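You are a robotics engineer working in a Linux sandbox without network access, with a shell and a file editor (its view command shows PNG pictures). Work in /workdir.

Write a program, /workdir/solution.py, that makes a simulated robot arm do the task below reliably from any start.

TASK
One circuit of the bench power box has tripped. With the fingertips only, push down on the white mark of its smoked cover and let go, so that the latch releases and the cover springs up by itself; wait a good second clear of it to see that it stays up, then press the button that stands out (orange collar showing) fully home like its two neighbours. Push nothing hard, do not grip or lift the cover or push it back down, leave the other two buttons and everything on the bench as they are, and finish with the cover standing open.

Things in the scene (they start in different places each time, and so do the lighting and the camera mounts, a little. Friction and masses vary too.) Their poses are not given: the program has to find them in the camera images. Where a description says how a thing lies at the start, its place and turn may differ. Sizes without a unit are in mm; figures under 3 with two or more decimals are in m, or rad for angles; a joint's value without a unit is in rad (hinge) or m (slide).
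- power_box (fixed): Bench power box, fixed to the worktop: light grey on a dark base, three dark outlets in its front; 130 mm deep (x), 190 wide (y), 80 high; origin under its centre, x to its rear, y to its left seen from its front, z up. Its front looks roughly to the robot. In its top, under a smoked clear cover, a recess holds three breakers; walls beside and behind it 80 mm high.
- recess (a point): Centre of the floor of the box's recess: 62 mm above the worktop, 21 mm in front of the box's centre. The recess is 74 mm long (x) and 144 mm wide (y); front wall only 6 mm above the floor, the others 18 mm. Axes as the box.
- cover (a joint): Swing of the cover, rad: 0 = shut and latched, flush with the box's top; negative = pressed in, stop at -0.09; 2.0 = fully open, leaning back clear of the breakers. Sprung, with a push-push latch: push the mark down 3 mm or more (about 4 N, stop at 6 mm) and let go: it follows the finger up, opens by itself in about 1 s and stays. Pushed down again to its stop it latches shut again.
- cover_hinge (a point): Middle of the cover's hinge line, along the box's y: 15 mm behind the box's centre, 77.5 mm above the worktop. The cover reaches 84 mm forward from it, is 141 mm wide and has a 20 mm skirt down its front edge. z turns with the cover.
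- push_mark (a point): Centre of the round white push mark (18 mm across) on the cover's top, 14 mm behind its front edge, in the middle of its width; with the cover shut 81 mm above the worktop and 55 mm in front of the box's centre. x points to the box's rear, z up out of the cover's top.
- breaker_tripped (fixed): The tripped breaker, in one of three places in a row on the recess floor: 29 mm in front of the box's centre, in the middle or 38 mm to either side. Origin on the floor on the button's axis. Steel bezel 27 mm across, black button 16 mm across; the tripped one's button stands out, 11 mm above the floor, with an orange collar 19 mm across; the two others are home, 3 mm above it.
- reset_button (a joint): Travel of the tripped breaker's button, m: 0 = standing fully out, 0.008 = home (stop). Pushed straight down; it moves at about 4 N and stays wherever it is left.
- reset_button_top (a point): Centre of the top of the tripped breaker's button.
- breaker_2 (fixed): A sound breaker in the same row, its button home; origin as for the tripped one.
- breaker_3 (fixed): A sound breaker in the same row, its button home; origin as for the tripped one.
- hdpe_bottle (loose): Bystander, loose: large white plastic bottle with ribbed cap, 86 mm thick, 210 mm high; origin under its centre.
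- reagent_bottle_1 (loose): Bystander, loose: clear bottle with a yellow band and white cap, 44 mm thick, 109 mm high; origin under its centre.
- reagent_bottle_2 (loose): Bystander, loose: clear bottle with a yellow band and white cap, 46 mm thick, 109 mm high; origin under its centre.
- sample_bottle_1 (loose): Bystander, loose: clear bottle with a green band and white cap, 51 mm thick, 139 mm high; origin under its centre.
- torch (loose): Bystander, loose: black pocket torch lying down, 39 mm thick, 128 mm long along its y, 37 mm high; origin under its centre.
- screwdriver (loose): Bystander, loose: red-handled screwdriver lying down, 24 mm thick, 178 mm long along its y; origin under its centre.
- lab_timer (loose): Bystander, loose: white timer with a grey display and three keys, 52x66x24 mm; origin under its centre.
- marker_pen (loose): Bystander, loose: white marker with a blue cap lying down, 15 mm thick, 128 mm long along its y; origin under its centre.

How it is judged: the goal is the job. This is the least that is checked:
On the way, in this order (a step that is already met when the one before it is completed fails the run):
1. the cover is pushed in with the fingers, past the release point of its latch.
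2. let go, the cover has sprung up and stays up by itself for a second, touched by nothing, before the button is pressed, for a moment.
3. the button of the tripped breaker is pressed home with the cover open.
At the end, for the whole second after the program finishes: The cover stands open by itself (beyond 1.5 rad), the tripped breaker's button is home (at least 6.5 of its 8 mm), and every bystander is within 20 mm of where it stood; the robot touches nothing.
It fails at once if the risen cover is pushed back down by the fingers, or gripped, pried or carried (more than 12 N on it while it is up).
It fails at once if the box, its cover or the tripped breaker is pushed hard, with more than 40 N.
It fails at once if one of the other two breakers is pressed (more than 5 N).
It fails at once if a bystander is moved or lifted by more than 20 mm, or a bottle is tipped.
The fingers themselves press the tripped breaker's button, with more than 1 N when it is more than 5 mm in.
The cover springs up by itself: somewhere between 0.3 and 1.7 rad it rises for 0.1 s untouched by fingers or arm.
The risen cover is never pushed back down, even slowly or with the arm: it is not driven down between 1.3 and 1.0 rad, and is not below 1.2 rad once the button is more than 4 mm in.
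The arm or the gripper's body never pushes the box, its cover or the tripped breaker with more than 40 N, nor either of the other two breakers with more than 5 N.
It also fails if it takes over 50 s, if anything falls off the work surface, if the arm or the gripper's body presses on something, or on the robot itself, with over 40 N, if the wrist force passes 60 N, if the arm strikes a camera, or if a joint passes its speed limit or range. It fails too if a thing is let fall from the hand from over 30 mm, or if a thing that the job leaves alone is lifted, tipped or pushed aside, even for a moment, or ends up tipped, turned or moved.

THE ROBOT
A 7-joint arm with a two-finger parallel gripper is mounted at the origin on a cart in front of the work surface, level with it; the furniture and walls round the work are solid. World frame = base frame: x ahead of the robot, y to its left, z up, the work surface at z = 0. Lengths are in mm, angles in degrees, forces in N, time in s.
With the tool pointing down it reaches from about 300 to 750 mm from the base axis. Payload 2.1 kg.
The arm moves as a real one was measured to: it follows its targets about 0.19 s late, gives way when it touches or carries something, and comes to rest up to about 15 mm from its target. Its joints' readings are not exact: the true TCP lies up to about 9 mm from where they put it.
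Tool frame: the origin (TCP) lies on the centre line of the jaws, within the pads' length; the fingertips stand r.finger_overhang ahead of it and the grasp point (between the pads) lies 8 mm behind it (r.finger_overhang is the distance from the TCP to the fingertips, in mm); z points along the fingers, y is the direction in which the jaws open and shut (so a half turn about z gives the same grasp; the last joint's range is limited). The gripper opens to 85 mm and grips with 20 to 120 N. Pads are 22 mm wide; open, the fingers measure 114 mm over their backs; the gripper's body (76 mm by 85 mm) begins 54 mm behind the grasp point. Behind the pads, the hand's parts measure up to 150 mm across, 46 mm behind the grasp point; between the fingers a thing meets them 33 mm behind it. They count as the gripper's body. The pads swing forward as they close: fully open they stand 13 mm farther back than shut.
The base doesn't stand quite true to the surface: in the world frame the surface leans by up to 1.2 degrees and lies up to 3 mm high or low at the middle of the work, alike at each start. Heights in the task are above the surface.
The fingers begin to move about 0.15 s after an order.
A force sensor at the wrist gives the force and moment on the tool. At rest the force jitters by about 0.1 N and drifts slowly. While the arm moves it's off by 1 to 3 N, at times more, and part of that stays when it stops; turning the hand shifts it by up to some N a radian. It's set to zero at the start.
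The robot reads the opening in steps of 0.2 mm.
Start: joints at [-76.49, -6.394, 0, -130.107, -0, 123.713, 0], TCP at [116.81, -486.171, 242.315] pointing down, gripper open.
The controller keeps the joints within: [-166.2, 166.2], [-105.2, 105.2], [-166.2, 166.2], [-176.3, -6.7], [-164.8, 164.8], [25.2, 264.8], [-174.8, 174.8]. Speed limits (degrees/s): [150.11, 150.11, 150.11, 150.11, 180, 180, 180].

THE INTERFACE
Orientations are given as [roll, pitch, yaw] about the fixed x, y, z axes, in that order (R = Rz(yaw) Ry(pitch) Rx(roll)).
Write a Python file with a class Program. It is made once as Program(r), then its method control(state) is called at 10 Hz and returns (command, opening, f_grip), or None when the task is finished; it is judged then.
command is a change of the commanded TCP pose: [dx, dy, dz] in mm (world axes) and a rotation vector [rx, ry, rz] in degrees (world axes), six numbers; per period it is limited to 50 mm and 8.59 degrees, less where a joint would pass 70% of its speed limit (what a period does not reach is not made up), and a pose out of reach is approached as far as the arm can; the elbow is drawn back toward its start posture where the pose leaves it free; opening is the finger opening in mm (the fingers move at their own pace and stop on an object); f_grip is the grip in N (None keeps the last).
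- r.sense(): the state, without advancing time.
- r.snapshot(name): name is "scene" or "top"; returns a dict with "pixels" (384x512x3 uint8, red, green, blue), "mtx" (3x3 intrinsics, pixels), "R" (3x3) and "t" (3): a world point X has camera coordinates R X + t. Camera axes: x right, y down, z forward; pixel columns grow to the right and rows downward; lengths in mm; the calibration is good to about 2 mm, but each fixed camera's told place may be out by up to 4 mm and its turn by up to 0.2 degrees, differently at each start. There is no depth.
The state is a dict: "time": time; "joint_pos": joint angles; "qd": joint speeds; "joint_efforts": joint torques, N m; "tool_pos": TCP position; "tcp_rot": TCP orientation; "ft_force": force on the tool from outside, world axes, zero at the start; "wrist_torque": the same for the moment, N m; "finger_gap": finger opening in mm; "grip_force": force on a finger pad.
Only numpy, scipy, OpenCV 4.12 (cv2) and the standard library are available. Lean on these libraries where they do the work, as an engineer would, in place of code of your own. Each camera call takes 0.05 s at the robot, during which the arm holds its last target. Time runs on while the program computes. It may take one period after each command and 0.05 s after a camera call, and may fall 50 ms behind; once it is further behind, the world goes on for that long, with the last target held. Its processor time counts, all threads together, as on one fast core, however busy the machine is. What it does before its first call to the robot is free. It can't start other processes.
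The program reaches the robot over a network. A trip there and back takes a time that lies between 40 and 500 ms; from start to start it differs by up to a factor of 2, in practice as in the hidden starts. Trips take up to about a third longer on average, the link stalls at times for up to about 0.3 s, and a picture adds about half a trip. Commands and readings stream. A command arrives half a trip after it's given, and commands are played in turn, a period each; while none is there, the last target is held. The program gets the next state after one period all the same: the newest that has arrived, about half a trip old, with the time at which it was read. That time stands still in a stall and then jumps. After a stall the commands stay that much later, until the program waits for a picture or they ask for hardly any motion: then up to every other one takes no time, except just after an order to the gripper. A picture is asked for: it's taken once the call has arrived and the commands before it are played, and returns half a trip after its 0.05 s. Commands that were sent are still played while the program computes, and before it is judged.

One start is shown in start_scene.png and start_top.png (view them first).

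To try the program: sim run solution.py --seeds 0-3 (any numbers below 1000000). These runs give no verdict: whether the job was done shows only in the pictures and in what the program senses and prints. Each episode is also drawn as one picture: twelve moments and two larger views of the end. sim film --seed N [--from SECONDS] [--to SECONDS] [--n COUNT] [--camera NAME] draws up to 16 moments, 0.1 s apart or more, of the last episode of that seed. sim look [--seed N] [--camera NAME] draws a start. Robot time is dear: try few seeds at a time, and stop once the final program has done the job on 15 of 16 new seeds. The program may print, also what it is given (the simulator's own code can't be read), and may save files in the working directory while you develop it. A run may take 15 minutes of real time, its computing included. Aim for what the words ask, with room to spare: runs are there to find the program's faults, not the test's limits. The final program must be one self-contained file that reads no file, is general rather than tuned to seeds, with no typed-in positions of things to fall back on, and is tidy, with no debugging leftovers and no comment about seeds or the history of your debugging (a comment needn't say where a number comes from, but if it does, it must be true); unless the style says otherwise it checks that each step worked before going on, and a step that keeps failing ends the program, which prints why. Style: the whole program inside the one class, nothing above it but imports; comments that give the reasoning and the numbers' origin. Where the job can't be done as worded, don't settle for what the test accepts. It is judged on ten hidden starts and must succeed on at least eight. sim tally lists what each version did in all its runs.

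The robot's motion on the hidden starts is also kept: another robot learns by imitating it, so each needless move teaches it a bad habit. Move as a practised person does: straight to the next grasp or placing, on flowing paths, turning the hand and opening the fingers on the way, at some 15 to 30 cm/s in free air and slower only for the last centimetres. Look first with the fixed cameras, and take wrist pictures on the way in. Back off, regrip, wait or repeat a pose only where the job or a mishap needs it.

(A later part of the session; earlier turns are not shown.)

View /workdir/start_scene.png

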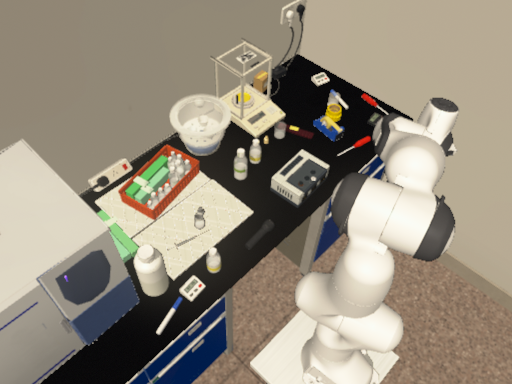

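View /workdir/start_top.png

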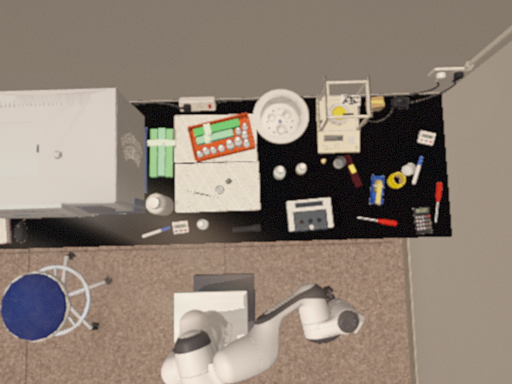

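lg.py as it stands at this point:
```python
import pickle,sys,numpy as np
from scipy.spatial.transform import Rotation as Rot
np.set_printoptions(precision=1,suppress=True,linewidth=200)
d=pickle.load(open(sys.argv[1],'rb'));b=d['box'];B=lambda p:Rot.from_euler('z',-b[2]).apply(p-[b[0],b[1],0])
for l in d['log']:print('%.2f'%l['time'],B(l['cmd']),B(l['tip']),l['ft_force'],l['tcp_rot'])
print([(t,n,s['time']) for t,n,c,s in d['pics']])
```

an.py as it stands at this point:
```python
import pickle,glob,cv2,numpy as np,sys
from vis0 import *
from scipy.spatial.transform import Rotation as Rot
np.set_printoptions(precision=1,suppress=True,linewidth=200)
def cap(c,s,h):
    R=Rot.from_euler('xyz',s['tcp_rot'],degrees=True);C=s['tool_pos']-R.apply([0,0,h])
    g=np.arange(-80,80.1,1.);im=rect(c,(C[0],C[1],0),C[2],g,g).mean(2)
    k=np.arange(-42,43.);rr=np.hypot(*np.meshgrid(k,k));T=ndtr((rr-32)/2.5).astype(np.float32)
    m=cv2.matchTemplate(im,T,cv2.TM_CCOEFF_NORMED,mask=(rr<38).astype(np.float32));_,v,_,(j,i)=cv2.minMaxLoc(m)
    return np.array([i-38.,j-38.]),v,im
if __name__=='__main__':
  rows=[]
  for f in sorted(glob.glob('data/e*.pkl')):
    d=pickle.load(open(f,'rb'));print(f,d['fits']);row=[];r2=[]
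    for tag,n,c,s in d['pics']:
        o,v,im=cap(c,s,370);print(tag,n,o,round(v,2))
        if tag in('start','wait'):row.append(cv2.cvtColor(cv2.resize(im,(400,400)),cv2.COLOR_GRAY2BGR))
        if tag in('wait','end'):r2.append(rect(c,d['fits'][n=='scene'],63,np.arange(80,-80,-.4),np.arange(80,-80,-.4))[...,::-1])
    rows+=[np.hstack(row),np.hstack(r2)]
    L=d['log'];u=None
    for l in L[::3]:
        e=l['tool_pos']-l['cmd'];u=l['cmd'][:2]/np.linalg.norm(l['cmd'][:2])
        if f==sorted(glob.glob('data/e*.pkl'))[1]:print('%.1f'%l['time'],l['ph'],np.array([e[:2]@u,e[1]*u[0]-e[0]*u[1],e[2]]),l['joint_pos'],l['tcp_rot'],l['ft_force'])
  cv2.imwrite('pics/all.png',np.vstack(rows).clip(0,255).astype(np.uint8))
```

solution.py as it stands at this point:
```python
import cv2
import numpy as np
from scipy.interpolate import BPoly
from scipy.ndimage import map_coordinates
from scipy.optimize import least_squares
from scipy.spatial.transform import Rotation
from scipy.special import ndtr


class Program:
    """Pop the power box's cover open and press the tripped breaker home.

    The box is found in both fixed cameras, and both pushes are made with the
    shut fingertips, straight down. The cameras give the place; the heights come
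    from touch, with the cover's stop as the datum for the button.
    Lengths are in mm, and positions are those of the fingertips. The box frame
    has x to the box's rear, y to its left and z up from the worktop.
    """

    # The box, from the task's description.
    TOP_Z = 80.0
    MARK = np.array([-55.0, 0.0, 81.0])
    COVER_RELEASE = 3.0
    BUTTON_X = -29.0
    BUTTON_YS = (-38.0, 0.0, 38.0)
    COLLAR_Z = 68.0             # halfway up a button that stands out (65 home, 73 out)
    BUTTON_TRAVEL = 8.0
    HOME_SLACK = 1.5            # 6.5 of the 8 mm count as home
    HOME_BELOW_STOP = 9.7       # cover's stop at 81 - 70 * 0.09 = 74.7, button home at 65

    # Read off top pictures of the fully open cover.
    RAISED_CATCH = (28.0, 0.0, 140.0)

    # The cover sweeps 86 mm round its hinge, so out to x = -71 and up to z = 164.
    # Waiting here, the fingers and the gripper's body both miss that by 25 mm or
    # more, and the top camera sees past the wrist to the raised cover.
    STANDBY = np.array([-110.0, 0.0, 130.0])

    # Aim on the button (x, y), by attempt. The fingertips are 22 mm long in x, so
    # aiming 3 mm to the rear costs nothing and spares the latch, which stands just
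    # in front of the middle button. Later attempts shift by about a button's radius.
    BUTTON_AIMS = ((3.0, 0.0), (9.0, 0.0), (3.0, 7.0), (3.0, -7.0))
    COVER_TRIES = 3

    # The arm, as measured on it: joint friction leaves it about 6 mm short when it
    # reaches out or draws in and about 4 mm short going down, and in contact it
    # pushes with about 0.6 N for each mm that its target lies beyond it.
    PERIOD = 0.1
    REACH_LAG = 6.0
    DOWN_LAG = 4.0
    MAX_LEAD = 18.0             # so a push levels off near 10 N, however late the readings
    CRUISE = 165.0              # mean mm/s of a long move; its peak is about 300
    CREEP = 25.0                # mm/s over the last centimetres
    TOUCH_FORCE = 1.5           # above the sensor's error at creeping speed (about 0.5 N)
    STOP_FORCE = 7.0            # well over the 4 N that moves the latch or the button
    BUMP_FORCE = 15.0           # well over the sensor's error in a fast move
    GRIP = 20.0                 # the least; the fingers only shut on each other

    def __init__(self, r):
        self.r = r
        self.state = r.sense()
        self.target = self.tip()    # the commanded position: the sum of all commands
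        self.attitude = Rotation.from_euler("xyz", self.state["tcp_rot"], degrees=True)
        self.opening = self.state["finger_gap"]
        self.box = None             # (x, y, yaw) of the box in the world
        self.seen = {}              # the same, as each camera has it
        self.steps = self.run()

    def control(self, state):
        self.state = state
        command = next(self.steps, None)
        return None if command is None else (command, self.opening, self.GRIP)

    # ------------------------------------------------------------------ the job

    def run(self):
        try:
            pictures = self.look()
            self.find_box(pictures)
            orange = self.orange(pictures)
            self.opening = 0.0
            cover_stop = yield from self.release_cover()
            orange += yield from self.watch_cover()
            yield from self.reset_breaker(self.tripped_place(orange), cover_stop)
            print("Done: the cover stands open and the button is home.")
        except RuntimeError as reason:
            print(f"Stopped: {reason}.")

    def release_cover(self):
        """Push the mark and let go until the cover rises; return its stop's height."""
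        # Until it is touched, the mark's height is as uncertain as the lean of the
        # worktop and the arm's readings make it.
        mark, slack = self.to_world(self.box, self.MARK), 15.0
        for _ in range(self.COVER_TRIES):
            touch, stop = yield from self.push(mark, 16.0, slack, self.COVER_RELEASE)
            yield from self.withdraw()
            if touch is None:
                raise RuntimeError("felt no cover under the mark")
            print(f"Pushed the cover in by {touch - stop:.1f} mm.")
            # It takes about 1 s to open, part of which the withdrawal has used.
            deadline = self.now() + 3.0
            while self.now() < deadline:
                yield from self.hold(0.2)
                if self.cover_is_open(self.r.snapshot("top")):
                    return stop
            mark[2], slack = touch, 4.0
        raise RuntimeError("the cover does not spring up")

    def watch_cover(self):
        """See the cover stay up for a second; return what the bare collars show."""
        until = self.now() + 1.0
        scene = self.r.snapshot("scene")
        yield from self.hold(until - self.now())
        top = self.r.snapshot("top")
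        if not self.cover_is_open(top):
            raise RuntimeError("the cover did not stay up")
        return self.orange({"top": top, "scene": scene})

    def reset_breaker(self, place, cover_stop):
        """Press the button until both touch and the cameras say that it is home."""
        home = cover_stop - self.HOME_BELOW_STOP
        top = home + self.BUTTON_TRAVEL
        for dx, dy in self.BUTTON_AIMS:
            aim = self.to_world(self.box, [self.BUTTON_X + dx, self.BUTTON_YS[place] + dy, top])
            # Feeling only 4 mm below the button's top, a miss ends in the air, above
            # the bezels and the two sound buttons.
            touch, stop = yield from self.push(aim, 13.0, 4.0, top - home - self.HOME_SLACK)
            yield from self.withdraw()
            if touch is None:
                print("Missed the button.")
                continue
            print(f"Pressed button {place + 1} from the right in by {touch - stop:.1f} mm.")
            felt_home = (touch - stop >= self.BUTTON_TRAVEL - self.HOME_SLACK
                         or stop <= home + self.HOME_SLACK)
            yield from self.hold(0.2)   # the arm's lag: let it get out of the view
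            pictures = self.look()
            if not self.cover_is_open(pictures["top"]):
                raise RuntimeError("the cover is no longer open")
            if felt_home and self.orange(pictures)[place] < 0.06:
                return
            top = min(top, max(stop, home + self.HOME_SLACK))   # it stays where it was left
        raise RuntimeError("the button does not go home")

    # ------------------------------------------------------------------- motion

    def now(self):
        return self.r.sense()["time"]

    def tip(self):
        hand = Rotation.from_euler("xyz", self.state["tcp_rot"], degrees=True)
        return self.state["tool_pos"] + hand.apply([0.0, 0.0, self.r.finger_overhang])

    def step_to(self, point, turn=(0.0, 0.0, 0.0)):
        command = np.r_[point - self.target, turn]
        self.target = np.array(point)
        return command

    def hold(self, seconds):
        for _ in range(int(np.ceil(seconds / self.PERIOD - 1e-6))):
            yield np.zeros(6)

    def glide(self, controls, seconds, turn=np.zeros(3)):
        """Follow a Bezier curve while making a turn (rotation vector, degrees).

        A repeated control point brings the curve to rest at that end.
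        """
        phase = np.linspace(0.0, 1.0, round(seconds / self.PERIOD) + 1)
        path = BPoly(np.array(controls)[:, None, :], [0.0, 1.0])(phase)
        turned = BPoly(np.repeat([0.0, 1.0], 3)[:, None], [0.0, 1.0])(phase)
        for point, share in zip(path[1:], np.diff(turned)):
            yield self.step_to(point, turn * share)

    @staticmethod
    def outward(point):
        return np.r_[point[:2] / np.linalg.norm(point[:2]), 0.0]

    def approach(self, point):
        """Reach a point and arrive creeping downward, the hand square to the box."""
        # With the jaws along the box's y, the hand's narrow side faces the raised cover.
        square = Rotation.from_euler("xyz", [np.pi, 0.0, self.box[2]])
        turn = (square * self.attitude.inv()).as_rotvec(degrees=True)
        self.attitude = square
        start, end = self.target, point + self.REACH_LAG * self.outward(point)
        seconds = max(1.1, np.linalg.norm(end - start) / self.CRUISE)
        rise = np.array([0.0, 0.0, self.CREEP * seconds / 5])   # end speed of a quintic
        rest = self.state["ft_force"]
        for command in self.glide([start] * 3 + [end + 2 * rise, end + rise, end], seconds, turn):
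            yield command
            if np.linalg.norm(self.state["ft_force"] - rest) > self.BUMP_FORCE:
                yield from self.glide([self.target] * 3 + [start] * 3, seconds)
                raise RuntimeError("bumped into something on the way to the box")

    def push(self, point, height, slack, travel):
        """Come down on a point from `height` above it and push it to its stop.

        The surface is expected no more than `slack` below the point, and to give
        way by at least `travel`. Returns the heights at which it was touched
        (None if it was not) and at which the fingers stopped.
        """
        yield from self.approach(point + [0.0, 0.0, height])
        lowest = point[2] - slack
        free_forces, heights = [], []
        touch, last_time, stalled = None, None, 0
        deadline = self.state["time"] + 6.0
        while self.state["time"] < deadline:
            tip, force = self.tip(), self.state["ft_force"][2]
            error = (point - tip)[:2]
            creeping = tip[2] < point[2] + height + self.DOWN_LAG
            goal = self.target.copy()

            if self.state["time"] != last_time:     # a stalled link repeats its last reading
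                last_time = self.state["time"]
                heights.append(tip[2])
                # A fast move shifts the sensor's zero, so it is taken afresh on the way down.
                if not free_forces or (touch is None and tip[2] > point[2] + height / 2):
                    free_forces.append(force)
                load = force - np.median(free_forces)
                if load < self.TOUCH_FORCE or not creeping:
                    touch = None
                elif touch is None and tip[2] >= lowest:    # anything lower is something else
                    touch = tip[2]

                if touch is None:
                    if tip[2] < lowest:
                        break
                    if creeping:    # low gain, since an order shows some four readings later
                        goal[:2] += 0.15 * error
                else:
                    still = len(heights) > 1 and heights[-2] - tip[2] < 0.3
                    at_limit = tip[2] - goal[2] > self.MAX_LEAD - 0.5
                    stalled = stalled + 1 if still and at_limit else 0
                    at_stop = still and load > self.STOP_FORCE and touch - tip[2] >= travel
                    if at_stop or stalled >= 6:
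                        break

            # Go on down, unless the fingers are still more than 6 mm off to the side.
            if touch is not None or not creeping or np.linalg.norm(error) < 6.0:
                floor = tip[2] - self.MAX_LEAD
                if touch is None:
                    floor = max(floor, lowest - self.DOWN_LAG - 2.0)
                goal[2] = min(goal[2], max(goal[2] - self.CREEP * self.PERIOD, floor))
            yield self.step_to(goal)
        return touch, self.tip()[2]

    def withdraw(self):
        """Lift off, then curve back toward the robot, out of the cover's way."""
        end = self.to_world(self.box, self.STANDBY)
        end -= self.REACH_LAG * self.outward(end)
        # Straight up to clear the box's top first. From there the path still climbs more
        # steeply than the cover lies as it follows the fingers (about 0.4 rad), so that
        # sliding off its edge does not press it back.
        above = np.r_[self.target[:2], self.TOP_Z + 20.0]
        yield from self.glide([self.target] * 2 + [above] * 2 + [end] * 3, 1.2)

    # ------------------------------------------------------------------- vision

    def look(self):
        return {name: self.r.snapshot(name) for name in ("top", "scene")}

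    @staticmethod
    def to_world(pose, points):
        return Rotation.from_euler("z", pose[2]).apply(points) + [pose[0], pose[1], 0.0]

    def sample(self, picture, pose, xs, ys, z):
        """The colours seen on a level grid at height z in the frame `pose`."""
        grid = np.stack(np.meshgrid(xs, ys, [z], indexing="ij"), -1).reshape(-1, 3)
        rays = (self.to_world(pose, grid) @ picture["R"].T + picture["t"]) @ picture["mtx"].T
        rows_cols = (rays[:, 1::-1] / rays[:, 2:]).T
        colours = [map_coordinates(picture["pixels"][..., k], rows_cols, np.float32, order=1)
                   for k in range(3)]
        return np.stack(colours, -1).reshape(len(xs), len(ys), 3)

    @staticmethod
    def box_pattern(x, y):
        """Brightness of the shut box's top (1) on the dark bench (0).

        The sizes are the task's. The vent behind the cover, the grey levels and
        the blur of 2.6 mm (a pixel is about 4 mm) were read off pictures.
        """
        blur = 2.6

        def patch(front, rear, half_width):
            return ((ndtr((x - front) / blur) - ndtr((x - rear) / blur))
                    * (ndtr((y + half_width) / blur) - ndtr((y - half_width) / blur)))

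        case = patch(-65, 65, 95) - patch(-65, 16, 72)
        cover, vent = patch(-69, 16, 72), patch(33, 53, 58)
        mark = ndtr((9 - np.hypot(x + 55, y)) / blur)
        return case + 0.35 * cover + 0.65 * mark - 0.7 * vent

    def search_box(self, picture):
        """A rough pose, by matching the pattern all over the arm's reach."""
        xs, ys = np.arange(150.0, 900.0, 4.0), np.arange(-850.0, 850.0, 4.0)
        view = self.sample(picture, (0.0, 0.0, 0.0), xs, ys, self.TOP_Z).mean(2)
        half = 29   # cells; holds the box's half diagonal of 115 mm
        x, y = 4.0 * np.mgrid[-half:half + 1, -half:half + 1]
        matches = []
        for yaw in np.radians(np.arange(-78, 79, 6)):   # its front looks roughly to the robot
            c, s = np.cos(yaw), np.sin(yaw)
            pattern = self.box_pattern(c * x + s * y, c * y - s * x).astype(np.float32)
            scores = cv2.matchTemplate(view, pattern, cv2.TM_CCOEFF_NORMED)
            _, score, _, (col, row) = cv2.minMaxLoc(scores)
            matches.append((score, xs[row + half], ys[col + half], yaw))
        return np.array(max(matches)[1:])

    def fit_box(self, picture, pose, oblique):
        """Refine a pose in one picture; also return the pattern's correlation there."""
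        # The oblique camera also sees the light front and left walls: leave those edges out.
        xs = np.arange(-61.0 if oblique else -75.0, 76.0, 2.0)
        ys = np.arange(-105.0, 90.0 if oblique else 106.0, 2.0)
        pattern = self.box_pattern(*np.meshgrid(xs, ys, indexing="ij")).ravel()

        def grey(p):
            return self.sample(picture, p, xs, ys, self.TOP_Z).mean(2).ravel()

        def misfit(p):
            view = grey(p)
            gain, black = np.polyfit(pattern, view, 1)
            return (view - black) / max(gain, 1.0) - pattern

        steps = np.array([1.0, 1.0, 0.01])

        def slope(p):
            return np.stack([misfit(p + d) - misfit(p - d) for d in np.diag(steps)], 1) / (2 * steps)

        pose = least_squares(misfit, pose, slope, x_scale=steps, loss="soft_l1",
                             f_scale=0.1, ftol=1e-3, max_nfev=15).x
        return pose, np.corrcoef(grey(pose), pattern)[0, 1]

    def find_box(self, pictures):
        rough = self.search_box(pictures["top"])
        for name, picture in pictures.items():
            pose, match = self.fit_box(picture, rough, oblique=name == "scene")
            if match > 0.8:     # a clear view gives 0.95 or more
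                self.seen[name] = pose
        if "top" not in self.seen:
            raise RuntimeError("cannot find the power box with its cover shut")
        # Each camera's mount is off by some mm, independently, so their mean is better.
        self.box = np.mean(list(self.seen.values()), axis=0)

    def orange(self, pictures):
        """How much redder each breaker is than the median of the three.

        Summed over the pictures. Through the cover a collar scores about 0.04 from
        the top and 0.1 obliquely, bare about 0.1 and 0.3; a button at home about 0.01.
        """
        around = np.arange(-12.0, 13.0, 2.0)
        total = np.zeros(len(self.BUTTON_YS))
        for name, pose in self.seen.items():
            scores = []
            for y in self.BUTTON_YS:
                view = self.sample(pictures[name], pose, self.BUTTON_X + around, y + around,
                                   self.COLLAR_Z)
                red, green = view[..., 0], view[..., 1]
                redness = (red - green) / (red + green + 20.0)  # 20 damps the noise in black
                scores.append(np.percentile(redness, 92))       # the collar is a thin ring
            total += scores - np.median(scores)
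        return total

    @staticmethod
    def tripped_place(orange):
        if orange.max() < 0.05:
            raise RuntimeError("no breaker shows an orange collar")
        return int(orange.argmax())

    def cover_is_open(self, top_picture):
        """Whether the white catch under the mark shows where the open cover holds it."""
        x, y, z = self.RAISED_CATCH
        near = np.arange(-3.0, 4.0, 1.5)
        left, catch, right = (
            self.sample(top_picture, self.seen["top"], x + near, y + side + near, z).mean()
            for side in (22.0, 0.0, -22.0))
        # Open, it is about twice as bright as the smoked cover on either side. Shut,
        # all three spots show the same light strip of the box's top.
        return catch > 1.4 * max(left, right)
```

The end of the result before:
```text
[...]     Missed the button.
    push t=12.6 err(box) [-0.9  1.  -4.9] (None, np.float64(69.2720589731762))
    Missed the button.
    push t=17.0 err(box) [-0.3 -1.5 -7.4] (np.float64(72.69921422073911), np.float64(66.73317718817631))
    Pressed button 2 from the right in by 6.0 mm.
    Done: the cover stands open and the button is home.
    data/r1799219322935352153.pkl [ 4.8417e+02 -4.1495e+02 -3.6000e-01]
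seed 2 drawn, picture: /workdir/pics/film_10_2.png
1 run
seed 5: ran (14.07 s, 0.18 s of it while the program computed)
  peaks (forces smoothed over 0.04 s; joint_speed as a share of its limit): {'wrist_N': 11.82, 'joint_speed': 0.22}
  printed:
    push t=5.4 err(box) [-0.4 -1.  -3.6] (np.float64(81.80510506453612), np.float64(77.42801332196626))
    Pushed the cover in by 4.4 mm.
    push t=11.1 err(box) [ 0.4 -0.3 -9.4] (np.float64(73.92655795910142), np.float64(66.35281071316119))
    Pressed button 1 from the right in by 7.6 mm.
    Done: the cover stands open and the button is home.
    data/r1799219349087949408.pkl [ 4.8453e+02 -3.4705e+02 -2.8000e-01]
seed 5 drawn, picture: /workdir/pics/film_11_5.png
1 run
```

```bash
cd /workdir; python3 lg.py data/r1799219322935352153.pkl | awk '$1+0>4.1 && $1+0<5.5 || $1+0>8.0 && $1+0<17.2'; cat > caps.py <<'E'
import pickle,glob,numpy as np
from an import cap
from scipy.spatial.transform import Rotation as Rot
E=[]
for f in sorted(glob.glob('data/[er]*.pkl')):
    d=pickle.load(open(f,'rb'));top=d['seen']['top'] if 'seen' in d else d['fits'][0]
    tag,n,c,s=[p for p in d['pics'] if p[1]=='top'][-1] if 'seen' not in d else [p for p in d['pics'] if p[1]=='top'][-2]
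    o,v,_=cap(c,s,370);o0=cap(d['pics'][0][2],d['pics'][0][3],370)[0];e=o-(top-d['box'])[:2];E.append(e)
    print(f,d['box'],'half-diff',(top-d['box'])[:2],'cap',o,round(v,2),'start',o0,'e',e)
print(np.mean(E,0),np.std(E,0))
E
python3 caps.py
```

```text
4.12 [-48.4  -4.5  62.9] [-55.6  -1.1  75.9] [-4.6  5.  12.1] [179.9   0.8 -21.1]
4.22 [-49.   -4.4  70.4] [-55.7  -1.1  75.8] [-4.8  5.3 14. ] [179.9   0.8 -21. ]
4.33 [-50.9  -4.2  79.5] [-55.7  -1.1  75.8] [-4.7  5.1 12.9] [179.8   0.8 -21. ]
4.42 [-55.1  -3.8  88.8] [-55.6  -1.1  76. ] [-4.4  4.7  9.7] [179.9   0.8 -21. ]
4.52 [-62.   -3.1  97.7] [-55.5  -1.2  76.2] [-3.8  4.3  5.6] [179.9   0.8 -21. ]
4.62 [-71.5  -2.1 105.9] [-55.3  -1.4  76.9] [-2.   2.8  3. ] [180.    0.7 -21. ]
4.72 [-82.6  -0.9 113.3] [-54.3  -2.3  80.5] [-0.5  2.6  2.5] [179.9   0.4 -21. ]
4.82 [-94.    0.2 119.7] [-54.   -3.   86.7] [2.3 2.1 1. ] [179.9  -0.1 -21. ]
4.92 [-104.1    1.3  124.7] [-55.6  -4.2  95.7] [ 2.  -0.8  0.6] [179.6  -0.7 -20.9]
5.02 [-111.3    2.   128.1] [-61.8  -5.4 104.6] [ 1.1 -0.7  0.6] [179.4  -1.  -20.9]
5.12 [-114.8    2.4  129.7] [-72.2  -5.9 112.3] [ 0.5 -1.1 -0.1] [179.3  -1.  -20.9]
5.22 [-115.5    2.4  130. ] [-85.2  -5.1 117.5] [ 0.2 -0.1 -1.1] [179.3  -0.6 -21. ]
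5.32 [-115.5    2.4  130. ] [-96.   -3.9 121. ] [-0.1  0.6 -0.8] [179.3  -0.4 -21. ]
5.42 [-115.5    2.4  130. ] [-103.3   -2.6  123.5] [-1.1  0.9  0.1] [179.3  -0.4 -21. ]
8.01 [-21.   16.9  89.8] [-59.   13.5 110.2] [-0.2  0.4  1.2] [179.5  -0.9 -19.9]
8.12 [-20.3  17.   87.2] [-43.9  16.2 101.9] [1.1 0.1 1.3] [179.7  -0.9 -19.9]
8.21 [-20.3  17.   84.7] [-34.1  17.8  95.2] [-0.1 -0.1 -0.3] [179.8  -0.9 -19.9]
8.32 [-20.2  17.1  82.2] [-27.   18.7  88.8] [ 0.5  0.3 -0.2] [179.9  -0.8 -19.9]
8.41 [-20.4  17.1  79.7] [-24.3  18.7  85.1] [ 0.6  0.1 -0.2] [180.   -0.7 -19.9]
8.51 [-20.8  17.2  77.2] [-23.5  18.4  82.6] [ 0.1 -0.2 -0.2] [-180.    -0.6  -19.9]
8.61 [-21.2  17.3  74.7] [-23.6  18.5  81. ] [ 0.2 -0.  -0.4] [-179.9   -0.5  -19.9]
8.72 [-21.4  17.4  72.2] [-24.2  18.6  79.5] [ 0.3  0.1 -0.2] [-179.8   -0.3  -20. ]
8.81 [-21.6  17.4  69.7] [-24.9  18.6  77.9] [ 0.2 -0.2  0.2] [-179.8   -0.2  -20. ]
8.92 [-21.6  17.5  67.2] [-25.9  18.7  75.7] [-0.1  0.2 -0.1] [-179.7    0.   -20. ]
9.02 [-21.5  17.5  64.7] [-26.9  18.9  73.4] [-0.4  0.1  0.2] [-179.7    0.2  -20. ]
9.11 [-21.2  17.5  64.2] [-27.8  19.1  71.2] [-0.1 -0.   0. ] [-179.6    0.4  -20. ]
9.22 [-21.3  17.5  67.2] [-28.3  19.3  68.6] [ 0.3  0.1 -0.6] [-179.6    0.6  -20. ]
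9.31 [-22.   17.3  73.9] [-28.3  19.3  66.6] [-1.3  1.   5.9] [-179.6    0.6  -20. ]
9.41 [-24.8  16.9  82. ] [-28.1  19.2  66.7] [-1.3  1.3  1.8] [-179.7    0.6  -20. ]
9.51 [-30.7  16.   90.4] [-27.8  19.1  67. ] [-0.3 -0.  -0.3] [-179.7    0.5  -20. ]
9.61 [-40.4  14.4  98.6] [-26.2  18.3  68.4] [ 0.1 -0.3 -0.4] [-179.8    0.4  -20. ]
9.71 [-53.6  12.3 106.4] [-24.6  16.7  71.5] [ 0.6 -0.3 -0.8] [-179.9    0.1  -20. ]
9.81 [-69.3   9.8 113.5] [-23.6  14.1  77.5] [ 0.8 -0.6 -1.1] [179.8  -0.4 -20.2]
9.91 [-85.4   7.2 119.8] [-26.9  11.2  85.2] [ 0.8 -0.8 -0. ] [179.6  -0.5 -20.5]
10.01 [-99.5   5.  124.8] [-35.4   8.5  93.5] [-0.2  0.6  1.1] [179.3  -0.5 -20.7]
10.11 [-109.6    3.4  128.1] [-48.2   5.8 101.6] [ 0.9 -0.6  0. ] [179.2  -0.4 -20.8]
10.21 [-114.6    2.6  129.7] [-63.5   2.8 109.1] [-0.2 -0.3  0.1] [179.1  -0.3 -20.9]
10.31 [-115.5    2.4  130. ] [-79.4  -0.2 115.6] [ 0.3 -0.5 -0.3] [179.1  -0.2 -21. ]
10.41 [-115.     2.4  129.8] [-93.1  -2.2 120.7] [-0.9 -0.3  0.2] [179.1  -0.2 -21. ]
10.51 [-111.9    2.2  128.5] [-102.6   -2.5  124.1] [-0.5  0.3  0.4] [179.2  -0.1 -21. ]
10.61 [-105.2    1.8  125.8] [-107.5   -1.5  125.8] [-0.2  0.  -0. ] [179.2  -0.1 -21. ]
10.71 [-94.9   1.3 121.5] [-109.2   -0.7  125.9] [0.2 0.8 0.2] [179.2  -0.  -21. ]
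10.82 [-82.2   0.5 115.9] [-109.3   -0.7  125.8] [0.3 0.1 0.1] [179.2  -0.  -21. ]
10.91 [-68.7  -0.3 109.7] [-108.9   -0.6  125.5] [-0.4  0.1  0.3] [179.2   0.  -21. ]
11.02 [-56.   -1.  103.5] [-104.4   -0.8  124.2] [-0.9  0.5  0.5] [179.2  -0.  -20.8]
11.11 [-45.7  -1.6  97.9] [-96.3  -0.9 121.6] [-2.   0.7  0.8] [179.2  -0.1 -20.5]
11.21 [-39.   -2.   93.3] [-84.5  -1.1 116.8] [0.2 0.  1. ] [179.3  -0.2 -20.2]
11.31 [-35.9  -2.2  89.8] [-71.7  -1.5 110.3] [-0.4 -0.1  0.4] [179.3  -0.2 -20. ]
11.41 [-35.4  -2.2  87.2] [-60.   -1.9 102.8] [ 0.8 -0.4  0.6] [179.4  -0.2 -19.9]
11.51 [-35.4  -2.2  84.7] [-51.   -2.3  95.7] [ 0.4  0.3 -0.3] [179.5  -0.1 -19.8]
11.61 [-34.7  -1.7  82.2] [-45.5  -2.9  90. ] [ 0.3  0.2 -0.7] [179.5   0.1 -19.8]
11.71 [-34.4  -1.2  79.7] [-43.   -3.4  85.9] [ 0.3  0.4 -0.1] [179.6   0.2 -19.8]
11.82 [-34.2  -0.7  77.2] [-42.3  -3.7  83.3] [ 0.3 -0.1  0.3] [179.7   0.4 -19.8]
11.91 [-34.   -0.1  74.7] [-42.3  -3.6  81.9] [0.2 0.2 0.2] [179.7   0.5 -19.9]
12.01 [-33.8   0.4  72.2] [-42.5  -3.2  80.4] [-0.1  0.   0.4] [179.8   0.6 -19.9]
12.11 [-33.5   0.7  69.7] [-42.8  -2.5  78.7] [-0.   0.2 -0.1] [179.8   0.7 -19.9]
12.21 [-33.3   1.   67.2] [-42.7  -1.8  76.5] [ 0.5 -0.2  0.1] [179.8   0.8 -19.9]
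12.32 [-33.1   1.1  64.7] [-42.5  -1.1  73.9] [0.1 0.2 0.5] [179.9   0.8 -19.9]
12.41 [-33.1   1.1  62.2] [-42.3  -0.6  72.1] [-0.8  1.5  2.6] [179.9   0.8 -19.9]
12.52 [-32.9   1.1  62.2] [-42.3   0.4  71.1] [-0.6  1.1  1.2] [179.9   0.9 -19.8]
12.61 [-32.9   1.1  65.3] [-41.9   1.   69.3] [-0.1  0.2  0.6] [179.9   0.9 -19.8]
12.71 [-33.6   1.1  72.4] [-41.7   1.1  66.9] [-0.9  0.8  3.9] [179.9   0.8 -19.8]
12.81 [-36.    1.1  80.9] [-41.6   1.1  66.7] [-1.8  1.7  2.9] [179.9   0.8 -19.8]
12.92 [-41.1   1.2  89.7] [-41.4   1.   66.8] [-2.6  2.3  2.1] [179.9   0.8 -19.8]
13.01 [-49.6   1.4  98.2] [-41.3   1.   67. ] [-1.6  2.2 -0.5] [179.9   0.8 -19.8]
13.11 [-61.3   1.6 106.2] [-40.7   0.8  68.5] [-0.2  2.9 -2.7] [179.9   0.6 -19.9]
13.21 [-75.    1.8 113.4] [-39.7   0.6  72.4] [ 0.1  0.5 -1.9] [179.8   0.4 -19.9]
13.31 [-89.1   2.  119.7] [-39.2  -0.6  81. ] [ 0.9  1.  -0.4] [179.5  -0.1 -20. ]
13.41 [-101.5    2.2  124.7] [-44.3  -1.8  91.6] [ 0.4 -0.1 -0.4] [179.4  -0.4 -20.2]
13.51 [-110.3    2.4  128.1] [-54.7  -2.6 101.5] [1.  0.3 0.5] [179.3  -0.4 -20.6]
13.61 [-114.7    2.4  129.7] [-68.1  -3.1 109.8] [-0.4 -1.4  0.6] [179.2  -0.4 -20.8]
13.71 [-115.5    2.4  130. ] [-82.   -3.3 116.2] [-0.7 -0.4 -0. ] [179.2  -0.4 -20.9]
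13.81 [-114.9    2.4  129.8] [-94.1  -2.8 121. ] [-0.5 -0.2  0.5] [179.2  -0.3 -21. ]
13.91 [-111.2    2.2  128.5] [-102.5   -1.8  124.1] [-0.6  0.5  0.6] [179.2  -0.2 -21. ]
14.02 [-103.2    1.9  125.8] [-107.2   -0.3  125.6] [-0.5 -0.1  0.1] [179.3  -0.2 -21. ]
14.12 [-91.1   1.3 121.5] [-108.4    0.2  125.7] [ 0.4  0.2 -0.2] [179.3  -0.1 -21. ]
14.21 [-76.    0.5 115.9] [-108.5    0.2  125.7] [ 0.1  0.1 -0. ] [179.3  -0.1 -21. ]
14.31 [-59.9  -0.2 109.7] [-107.5    0.1  125.5] [-0.1  0.8 -0.4] [179.3  -0.1 -21. ]
14.41 [-44.8  -1.  103.5] [-101.8   -0.4  124.7] [-0.6 -0.1  0.1] [179.2  -0.3 -20.8]
14.51 [-32.7  -1.5  97.9] [-90.6  -1.  122.1] [-0.8 -0.1 -0.1] [179.2  -0.5 -20.4]
14.61 [-24.7  -1.9  93.3] [-75.9  -1.4 117.3] [-0.4  0.7  0.2] [179.2  -0.7 -20.1]
14.72 [-21.   -2.1  89.8] [-58.9  -1.8 109.9] [0.4 0.7 0.5] [179.2  -0.8 -19.9]
14.82 [-20.4  -2.1  87.2] [-44.8  -2.1 102. ] [-0.2  0.2 -0.5] [179.2  -0.9 -19.9]
14.92 [-20.4  -2.1  84.7] [-34.2  -2.7  94.5] [-0.7  0.1 -0. ] [179.2  -0.8 -19.8]
15.01 [-20.1  -1.6  82.2] [-28.1  -3.3  89. ] [ 0.  -0.4  0.1] [179.3  -0.8 -19.8]
15.11 [-20.2  -1.   79.7] [-25.   -4.   84.7] [-0.5  0.4  0.1] [179.3  -0.6 -19.9]
15.21 [-20.5  -0.4  77.2] [-24.1  -4.4  82.2] [ 0.4  0.6 -0.3] [179.4  -0.5 -19.9]
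15.31 [-20.8   0.3  74.7] [-24.2  -4.3  80.7] [-0.1  0.1  0.4] [179.4  -0.4 -19.9]
15.41 [-21.    0.9  72.2] [-24.7  -4.   79.3] [0.1 0.  0.5] [179.5  -0.3 -19.9]
15.52 [-21.1   1.4  69.7] [-25.2  -3.3  77.6] [-0.1 -0.   0.3] [179.5  -0.2 -19.9]
15.62 [-21.1   1.7  67.2] [-25.8  -2.5  75.5] [ 0.  -0.3  0.6] [179.6   0.  -19.9]
15.72 [-21.1   2.   64.7] [-26.5  -1.5  73.2] [0.5 0.1 0.5] [179.7   0.2 -19.9]
15.82 [-21.1   2.   62.2] [-26.4  -1.5  72.7] [-1.8 -0.2  3.5] [179.7   0.2 -19.9]
15.91 [-21.1   2.   59.7] [-26.4  -1.5  72.7] [-1.6 -0.   3.9] [179.7   0.2 -19.9]
16.01 [-21.1   2.   57.2] [-26.5  -1.4  72.4] [-0.9 -1.2  4. ] [179.7   0.3 -19.9]
16.12 [-21.1   2.   54.7] [-26.5  -1.4  71.4] [-1.3 -0.8  4.2] [179.7   0.3 -19.9]
16.21 [-21.1   2.   52.2] [-26.5  -1.4  69.7] [-1.  -1.3  4. ] [179.7   0.3 -19.9]
16.32 [-21.1   2.   49.7] [-26.5  -1.4  67. ] [-1.7 -1.3  5.7] [179.7   0.3 -19.9]
16.41 [-21.1   2.   48.8] [-26.2  -1.5  66.8] [-4.8  1.5 10.7] [179.7   0.2 -20. ]
16.52 [-21.1   2.   48.7] [-26.2  -1.5  66.7] [-4.7  1.5 10.9] [179.7   0.2 -20. ]
16.61 [-21.1   2.   48.7] [-26.2  -1.5  66.7] [-4.9  1.7 10.8] [179.7   0.2 -20. ]
16.72 [-21.1   2.   48.7] [-26.3  -1.5  66.7] [-4.8  1.6 10.9] [179.7   0.3 -20. ]
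16.81 [-21.1   2.   48.7] [-26.3  -1.5  66.7] [-4.8  1.6 10.8] [179.7   0.3 -20. ]
16.92 [-21.1   2.   48.7] [-26.3  -1.5  66.7] [-4.8  1.5 10.9] [179.7   0.3 -20. ]
17.01 [-21.1   2.   53. ] [-26.3  -1.5  66.7] [-4.9  1.7 10.8] [179.7   0.3 -20. ]
17.11 [-21.9   2.   62.5] [-26.2  -1.5  66.7] [-4.9  1.6 10.8] [179.7   0.3 -20. ]
data/e1799218890438285777.pkl [ 466.8 -448.9    0.3] half-diff [4.9 0.2] cap [5. 8.] 0.79 start [10.  7.] e [0.1 7.8]
data/e1799218890459582682.pkl [ 479.  -433.    -0.2] half-diff [-2.5  1.2] cap [ 0. 11.] 0.91 start [ 6. 12.] e [2.5 9.8]
data/r1799219230236319579.pkl [ 525.9 -403.9   -0.1] half-diff [-2.9 -0.4] cap [3. 1.] 0.84 start [8. 2.] e [5.9 1.4]
data/r1799219232877176578.pkl [ 483.8 -452.9   -0.2] half-diff [-3.8  1.8] cap [-2.  7.] 0.86 start [4. 9.] e [1.8 5.2]
data/r1799219233178008373.pkl [ 484.2 -414.9   -0.4] half-diff [ 2.7 -3.5] cap [6. 3.] 0.84 start [11.  5.] e [3.3 6.5]
data/r1799219322935352153.pkl [ 484.2 -414.9   -0.4] half-diff [ 2.7 -3.5] cap [6. 3.] 0.84 start [11.  5.] e [3.3 6.5]
data/r1799219349087949408.pkl [ 484.5 -347.1   -0.3] half-diff [-3.4  0.7] cap [2. 3.] 0.83 start [7. 8.] e [5.4 2.3]
[3.2 5.6] [1.8 2.7]
```

```bash
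cd /workdir; (cat solution.py; cat <<'E'

Base=Program
class Program(Base):
    def B(s): return Rotation.from_euler('z',-s.box[2]).apply(s.tip()-[s.box[0],s.box[1],0])
    def go(s,p,T): yield from s.glide([s.target]*3+[s.to_world(s.box,p)]*3,T)
    def probe(s,p,d):
        p=np.array(p,float);d=np.array(d,float);up=p.copy();up[2]=105
        yield from s.go(up,1.1); yield from s.go(p,.6); yield from s.hold(.3)
        w=Rotation.from_euler('z',s.box[2]).apply(d);f0=s.state['ft_force'].copy();out=[]
        for i in range(30):
            yield s.step_to(s.target+2*w)
            f=-(s.state['ft_force']-f0)@w
            if f>2: out.append(s.B())
            if len(out)>=3:break
        print('probe',d,np.round(out[-1],1),round(f,1),s.state['tcp_rot'].round(1)); s.res.append(out[-1])
        yield from s.go(p,.4); yield from s.go(up,.5)
    def run(s):
        s.find_box(s.look());s.opening=0.;s.res=[]
        yield from s.approach(s.to_world(s.box,[-95,-83,105]))
        yield from s.probe([-95,-83,72],[1,0,0])
        yield from s.probe([-30,-120,72],[0,1,0])
        yield from s.probe([-30,120,72],[0,-1,0])
        yield from s.probe([-95,83,72],[1,0,0])
        a,b,c,d=s.res;e=np.array([(a[0]+d[0])/2+76,(b[1]+c[1])/2,0]);R=Rotation.from_euler('z',s.box[2])
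        print('box',s.box.round(2),'true-box in reading frame (box axes)',e.round(1),'world',R.apply(e).round(1),'half thickness',(c[1]-b[1])/2-95,'half-diff',(s.seen['top']-s.box).round(1))
E
) > probe.py; sim run probe.py --seeds 2-5 | grep -v drawn;  sim run probe.py --seeds 0-1 | grep -v drawn
```

```text
seed 2: ran (20.97 s, 0.12 s of it while the program computed)
  peaks (forces smoothed over 0.04 s; joint_speed as a share of its limit): {'wrist_N': 16.1, 'joint_speed': 0.21}
  printed:
    probe [1. 0. 0.] [-80.3 -81.3  71.8] 5.4 [179.6   0.2 -20.6]
    probe [0. 1. 0.] [ -35.7 -117.2   76.7] 3.6 [179.9   0.7 -21. ]
    probe [ 0. -1.  0.] [-35.7  93.5  71.9] 3.7 [179.9   0.5 -20.9]
    probe [1. 0. 0.] [-72.4  79.9  72. ] 4.1 [179.3  -0.2 -20.7]
    box [ 4.8417e+02 -4.1495e+02 -3.6000e-01] true-box in reading frame (box axes) [ -0.3 -11.8   0. ] world [ -4.5 -11.    0. ] half thickness 10.328689876759952 half-diff [ 2.7 -3.5 -0. ]
seed 3: ran (21.04 s, 0.12 s of it while the program computed)
  peaks (forces smoothed over 0.04 s; joint_speed as a share of its limit): {'wrist_N': 6.97, 'joint_speed': 0.36}
  printed:
    probe [1. 0. 0.] [-85.7 -79.5  72.2] 5.1 [179.8   0.5  -4.6]
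    probe [0. 1. 0.] [ -29.6 -109.8   69. ] 3.1 [-179.9    0.3   -3.8]
    probe [ 0. -1.  0.] [-34.9 103.   72.7] 4.6 [-179.8    0.3   -5. ]
    probe [1. 0. 0.] [-78.7  81.5  71.8] 4.5 [ 1.795e+02  1.000e-01 -4.200e+00]
    box [ 5.2594e+02 -4.0386e+02 -8.0000e-02] true-box in reading frame (box axes) [-6.2 -3.4  0. ] world [-6.5 -2.9  0. ] half thickness 11.417759841938704 half-diff [-2.9 -0.4 -0. ]
seed 4: ran (21.32 s, 0.14 s of it while the program computed)
  peaks (forces smoothed over 0.04 s; joint_speed as a share of its limit): {'wrist_N': 6.56, 'joint_speed': 0.33}
  printed:
    probe [1. 0. 0.] [-80.1 -80.2  71.7] 4.5 [179.7   0.2 -13.5]
    probe [0. 1. 0.] [ -34.1 -113.4   70.1] 2.8 [-179.7    0.7  -13.2]
    probe [ 0. -1.  0.] [-35.   99.8  72.6] 3.9 [-179.9    0.3  -14.1]
    probe [1. 0. 0.] [-72.2  80.5  72. ] 4.0 [ 1.794e+02 -1.000e-01 -1.320e+01]
    box [ 4.8377e+02 -4.5290e+02 -2.4000e-01] true-box in reading frame (box axes) [-0.2 -6.8  0. ] world [-1.8 -6.6  0. ] half thickness 11.62274054739116 half-diff [-3.8  1.8 -0. ]
seed 5: ran (20.81 s, 0.12 s of it while the program computed)
  peaks (forces smoothed over 0.04 s; joint_speed as a share of its limit): {'wrist_N': 6.86, 'joint_speed': 0.23}
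  printed:
    probe [1. 0. 0.] [-82.5 -81.4  71.9] 5.3 [179.7   0.3 -15.8]
    probe [0. 1. 0.] [ -34.  -113.9   70.8] 2.4 [-180.     0.7  -16.2]
    probe [ 0. -1.  0.] [-35.7  99.8  70.8] 4.1 [-179.8    0.7  -16.5]
    probe [1. 0. 0.] [-74.6  80.1  72.3] 4.7 [179.4  -0.  -16.2]
    box [ 4.8453e+02 -3.4705e+02 -2.8000e-01] true-box in reading frame (box axes) [-2.5 -7.1  0. ] world [-4.4 -6.1  0. ] half thickness 11.857103042063414 half-diff [-3.4  0.7 -0. ]
4 run
seed 0: ran (21.36 s, 0.13 s of it while the program computed)
  peaks (forces smoothed over 0.04 s; joint_speed as a share of its limit): {'wrist_N': 6.56, 'joint_speed': 0.54}
  printed:
    probe [1. 0. 0.] [-83.5 -76.9  71. ] 3.8 [-179.5    0.6   15.6]
    probe [0. 1. 0.] [ -30.3 -113.5   68.6] 4.3 [ 1.795e+02 -1.000e-01  1.620e+01]
    probe [ 0. -1.  0.] [-31.4  99.8  72.1] 4.1 [1.799e+02 1.000e-01 1.500e+01]
    probe [1. 0. 0.] [-76.1  86.6  72.5] 4.4 [-179.8    0.3   15.9]
    box [ 4.6676e+02 -4.4886e+02  2.9000e-01] true-box in reading frame (box axes) [-3.8 -6.9  0. ] world [-1.6 -7.7  0. ] half thickness 11.642187122158788 half-diff [ 4.8  0.2 -0. ]
seed 1: ran (20.93 s, 0.13 s of it while the program computed)
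  peaks (forces smoothed over 0.04 s; joint_speed as a share of its limit): {'wrist_N': 15.35, 'joint_speed': 0.34}
  printed:
    probe [1. 0. 0.] [-81.6 -79.8  71.9] 4.9 [179.8   0.4  -9.3]
    probe [0. 1. 0.] [ -35.2 -116.4   76.9] 3.0 [-179.8    0.5   -8.9]
    probe [ 0. -1.  0.] [-34.3  94.7  72.3] 4.7 [179.9   0.2  -9.8]
    probe [1. 0. 0.] [-73.6  81.   72.1] 4.7 [ 1.795e+02  1.000e-01 -8.900e+00]
    box [ 4.7903e+02 -4.3299e+02 -1.6000e-01] true-box in reading frame (box axes) [ -1.6 -10.8   0. ] world [ -3.4 -10.4   0. ] half thickness 10.542944653770661 half-diff [-2.5  1.2 -0. ]
2 run
```

```bash
cd /workdir; python3 - <<'E'
s=open('solution.py').read()
def rep(a,b):
    global s
    assert s.count(a)==1,a
    s=s.replace(a,b)
rep('''    The box is found in both fixed cameras, and both pushes are made with the
    shut fingertips, straight down. The cameras give the place; the heights come
    from touch, with the cover's stop as the datum for the button.
''','''    Both pushes are made with the shut fingertips, straight down. The fixed cameras
    give the box's place relative to the arm's wrist; the heights come from touch,
    with the cover's stop as the datum for the button.
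''')
rep('''    RAISED_CATCH = (28.0, 0.0, 140.0)
''','''    RAISED_CATCH = (28.0, 0.0, 140.0)

    # The dark round cap on top of the wrist, in the tool frame at the start posture.
    # Its radius and height are read off pictures; x and y are set so that the box's
    # corrected place agrees with touching its sides (to about 1.5 mm).
    WRIST_CAP = (2.1, -6.3, -370.0)
    CAP_RADIUS = 32.0
''')
rep('''        # Each camera's mount is off by some mm, independently, so their mean is better.
        self.box = np.mean(list(self.seen.values()), axis=0)
''','''        self.box = np.mean(list(self.seen.values()), axis=0)
        # The camera's mount and the arm's readings together put the fingers up to 12 mm
        # off, near the edge of the button. Measuring from the wrist cancels both.
        offset = self.wrist_offset(pictures["top"])
        if offset is None:
            print("Cannot see the wrist: aiming by the mean of the cameras.")
        else:
            self.box[:2] = self.seen["top"][:2] - offset

    def wrist_offset(self, picture):
        """How far (x, y) the wrist's cap is seen from where the arm's readings put it."""
        x, y, z = self.state["tool_pos"] + self.attitude.apply(self.WRIST_CAP)
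        reach, half = 25, 38    # mm searched each way; radius of the cap and its light rim
        around = np.arange(-reach - half, reach + half + 1.0)
        view = self.sample(picture, (x, y, 0.0), around, around, z).mean(2)
        radius = np.hypot(*np.mgrid[-half:half + 1, -half:half + 1])
        disc = ndtr((radius - self.CAP_RADIUS) / 2.5).astype(np.float32)
        scores = cv2.matchTemplate(view, disc, cv2.TM_CCOEFF_NORMED,
                                   mask=(radius < half).astype(np.float32))
        _, score, _, (col, row) = cv2.minMaxLoc(scores)
        return np.array([row - reach, col - reach]) if score > 0.7 else None    # 0.9 is usual
''')
rep('''            goal = self.target.copy()

''','''            goal = self.target.copy()
            floor = tip[2] - self.MAX_LEAD
            if touch is None:
                floor = max(floor, lowest - self.DOWN_LAG)

''')
rep('''                if touch is None:
                    if tip[2] < lowest:
                        break
                    if creeping:    # low gain, since an order shows some four readings later
                        goal[:2] += 0.15 * error
                else:
                    still = len(heights) > 1 and heights[-2] - tip[2] < 0.3
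                    at_limit = tip[2] - goal[2] > self.MAX_LEAD - 0.5
                    stalled = stalled + 1 if still and at_limit else 0
                    at_stop = still and load > self.STOP_FORCE and touch - tip[2] >= travel
                    if at_stop or stalled >= 6:
                        break
''','''                still = len(heights) > 1 and heights[-2] - tip[2] < 0.3
                stalled = stalled + 1 if still and goal[2] < floor + 0.5 else 0
                if touch is None:
                    over = tip[2] < lowest
                else:
                    over = still and load > self.STOP_FORCE and touch - tip[2] >= travel
                if over or stalled >= 8:    # 0.8 s outlasts the link's and the arm's delay
                    break
                if touch is None and creeping:
                    goal[:2] += 0.15 * error    # low gain: an order shows some 4 readings later
''')
rep('''                floor = tip[2] - self.MAX_LEAD
                if touch is None:
                    floor = max(floor, lowest - self.DOWN_LAG - 2.0)
                goal[2] = min''','''                goal[2] = min''')
open('solution.py','w').write(s)

p=open('probe.py').read();p=p[p.index('\nBase=Program'):]
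p=p.replace('''[-95,-83,105]))
        yield from s.probe([-95,-83,72],[1,0,0])''','''[-100,0,105]))
        yield from s.probe([-100,0,72],[1,0,0])''').replace("        yield from s.probe([-95,83,72],[1,0,0])\n","").replace('a,b,c,d=s.res;e=np.array([(a[0]+d[0])/2+76','a,b,c=s.res;e=np.array([a[0]+80').replace('-120,72','-125,72').replace(' 120,72','125,72').replace(',120,72',',125,72')
open('probe.py','w').write(s+p)
E
cat > off2.py <<'E'
import pickle,glob,numpy as np,sys
from solution import Program,Rotation
for f in sorted(glob.glob('data/[er]*.pkl')):
    d=pickle.load(open(f,'rb'));P=Program.__new__(Program);P.seen={};P.state=d['log'][0];P.attitude=Rotation.from_euler('xyz',P.state['tcp_rot'],degrees=True)
    P.find_box({n:c for t,n,c,s in d['pics'][:2]});print(P.box.round(1),(P.box-np.mean(list(P.seen.values()),0)).round(1))
E
python3 off2.py; sim run probe.py --seeds 6-8 | grep -v drawn
```

```text
[ 4.686e+02 -4.566e+02  3.000e-01] [ 1.8 -7.8  0. ]
[ 4.765e+02 -4.448e+02 -2.000e-01] [ -2.5 -11.8   0. ]
[ 5.211e+02 -4.072e+02 -1.000e-01] [-4.9 -3.4  0. ]
[ 4.830e+02 -4.611e+02 -2.000e-01] [-0.8 -8.2  0. ]
[ 4.829e+02 -4.245e+02 -4.000e-01] [-1.3 -9.5  0. ]
[ 4.829e+02 -4.245e+02 -4.000e-01] [-1.3 -9.5  0. ]
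[ 4.801e+02 -3.554e+02 -3.000e-01] [-4.4 -8.3  0. ]
seed 6: ran (17.1 s, 0.14 s of it while the program computed)
  peaks (forces smoothed over 0.04 s; joint_speed as a share of its limit): {'wrist_N': 7.1, 'joint_speed': 0.37}
  printed:
    probe [1. 0. 0.] [-82.3   2.2  71.8] 5.3 [179.8   0.2  -4.3]
    probe [0. 1. 0.] [ -29.9 -107.3   65.1] 3.4 [179.9   0.6  -4.5]
    probe [ 0. -1.  0.] [-34.6 106.   72.5] 4.5 [-179.8    0.2   -5.5]
    box [ 4.6877e+02 -4.0554e+02 -9.0000e-02] true-box in reading frame (box axes) [-2.3 -0.6  0. ] world [-2.3 -0.4  0. ] half thickness 11.68807849292429 half-diff [ 2.  4. -0.]
seed 7: ran (18.06 s, 0.12 s of it while the program computed)
  peaks (forces smoothed over 0.04 s; joint_speed as a share of its limit): {'wrist_N': 6.22, 'joint_speed': 0.25}
  printed:
    probe [1. 0. 0.] [-80.8  -0.7  71.5] 3.6 [179.5  -0.2 -29.4]
    probe [0. 1. 0.] [ -32.5 -109.5   71. ] 2.8 [179.7   0.8 -28.4]
    probe [ 0. -1.  0.] [-31.4 104.3  70.2] 4.2 [179.7   0.7 -29.3]
    box [ 5.7406e+02 -4.0000e+02 -5.1000e-01] true-box in reading frame (box axes) [-0.8 -2.6  0. ] world [-2.  -1.9  0. ] half thickness 11.894504954540963 half-diff [ 4.  7. -0.]
seed 8: ran (18.08 s, 0.16 s of it while the program computed)
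  peaks (forces smoothed over 0.04 s; joint_speed as a share of its limit): {'wrist_N': 7.88, 'joint_speed': 0.32}
  printed:
    probe [1. 0. 0.] [-80.1   1.7  71.7] 4.8 [ 1.798e+02  1.000e-01 -7.000e+00]
    probe [0. 1. 0.] [ -29.8 -106.4   65.3] 4.1 [179.9   0.6  -7.1]
    probe [ 0. -1.  0.] [-35.2 106.7  72.7] 5.0 [-179.7    0.3   -8.1]
    box [ 4.8166e+02 -3.7511e+02 -1.3000e-01] true-box in reading frame (box axes) [-0.1  0.1  0. ] world [-0.   0.1  0. ] half thickness 11.527736773875631 half-diff [ 0.  7. -0.]
3 run
```

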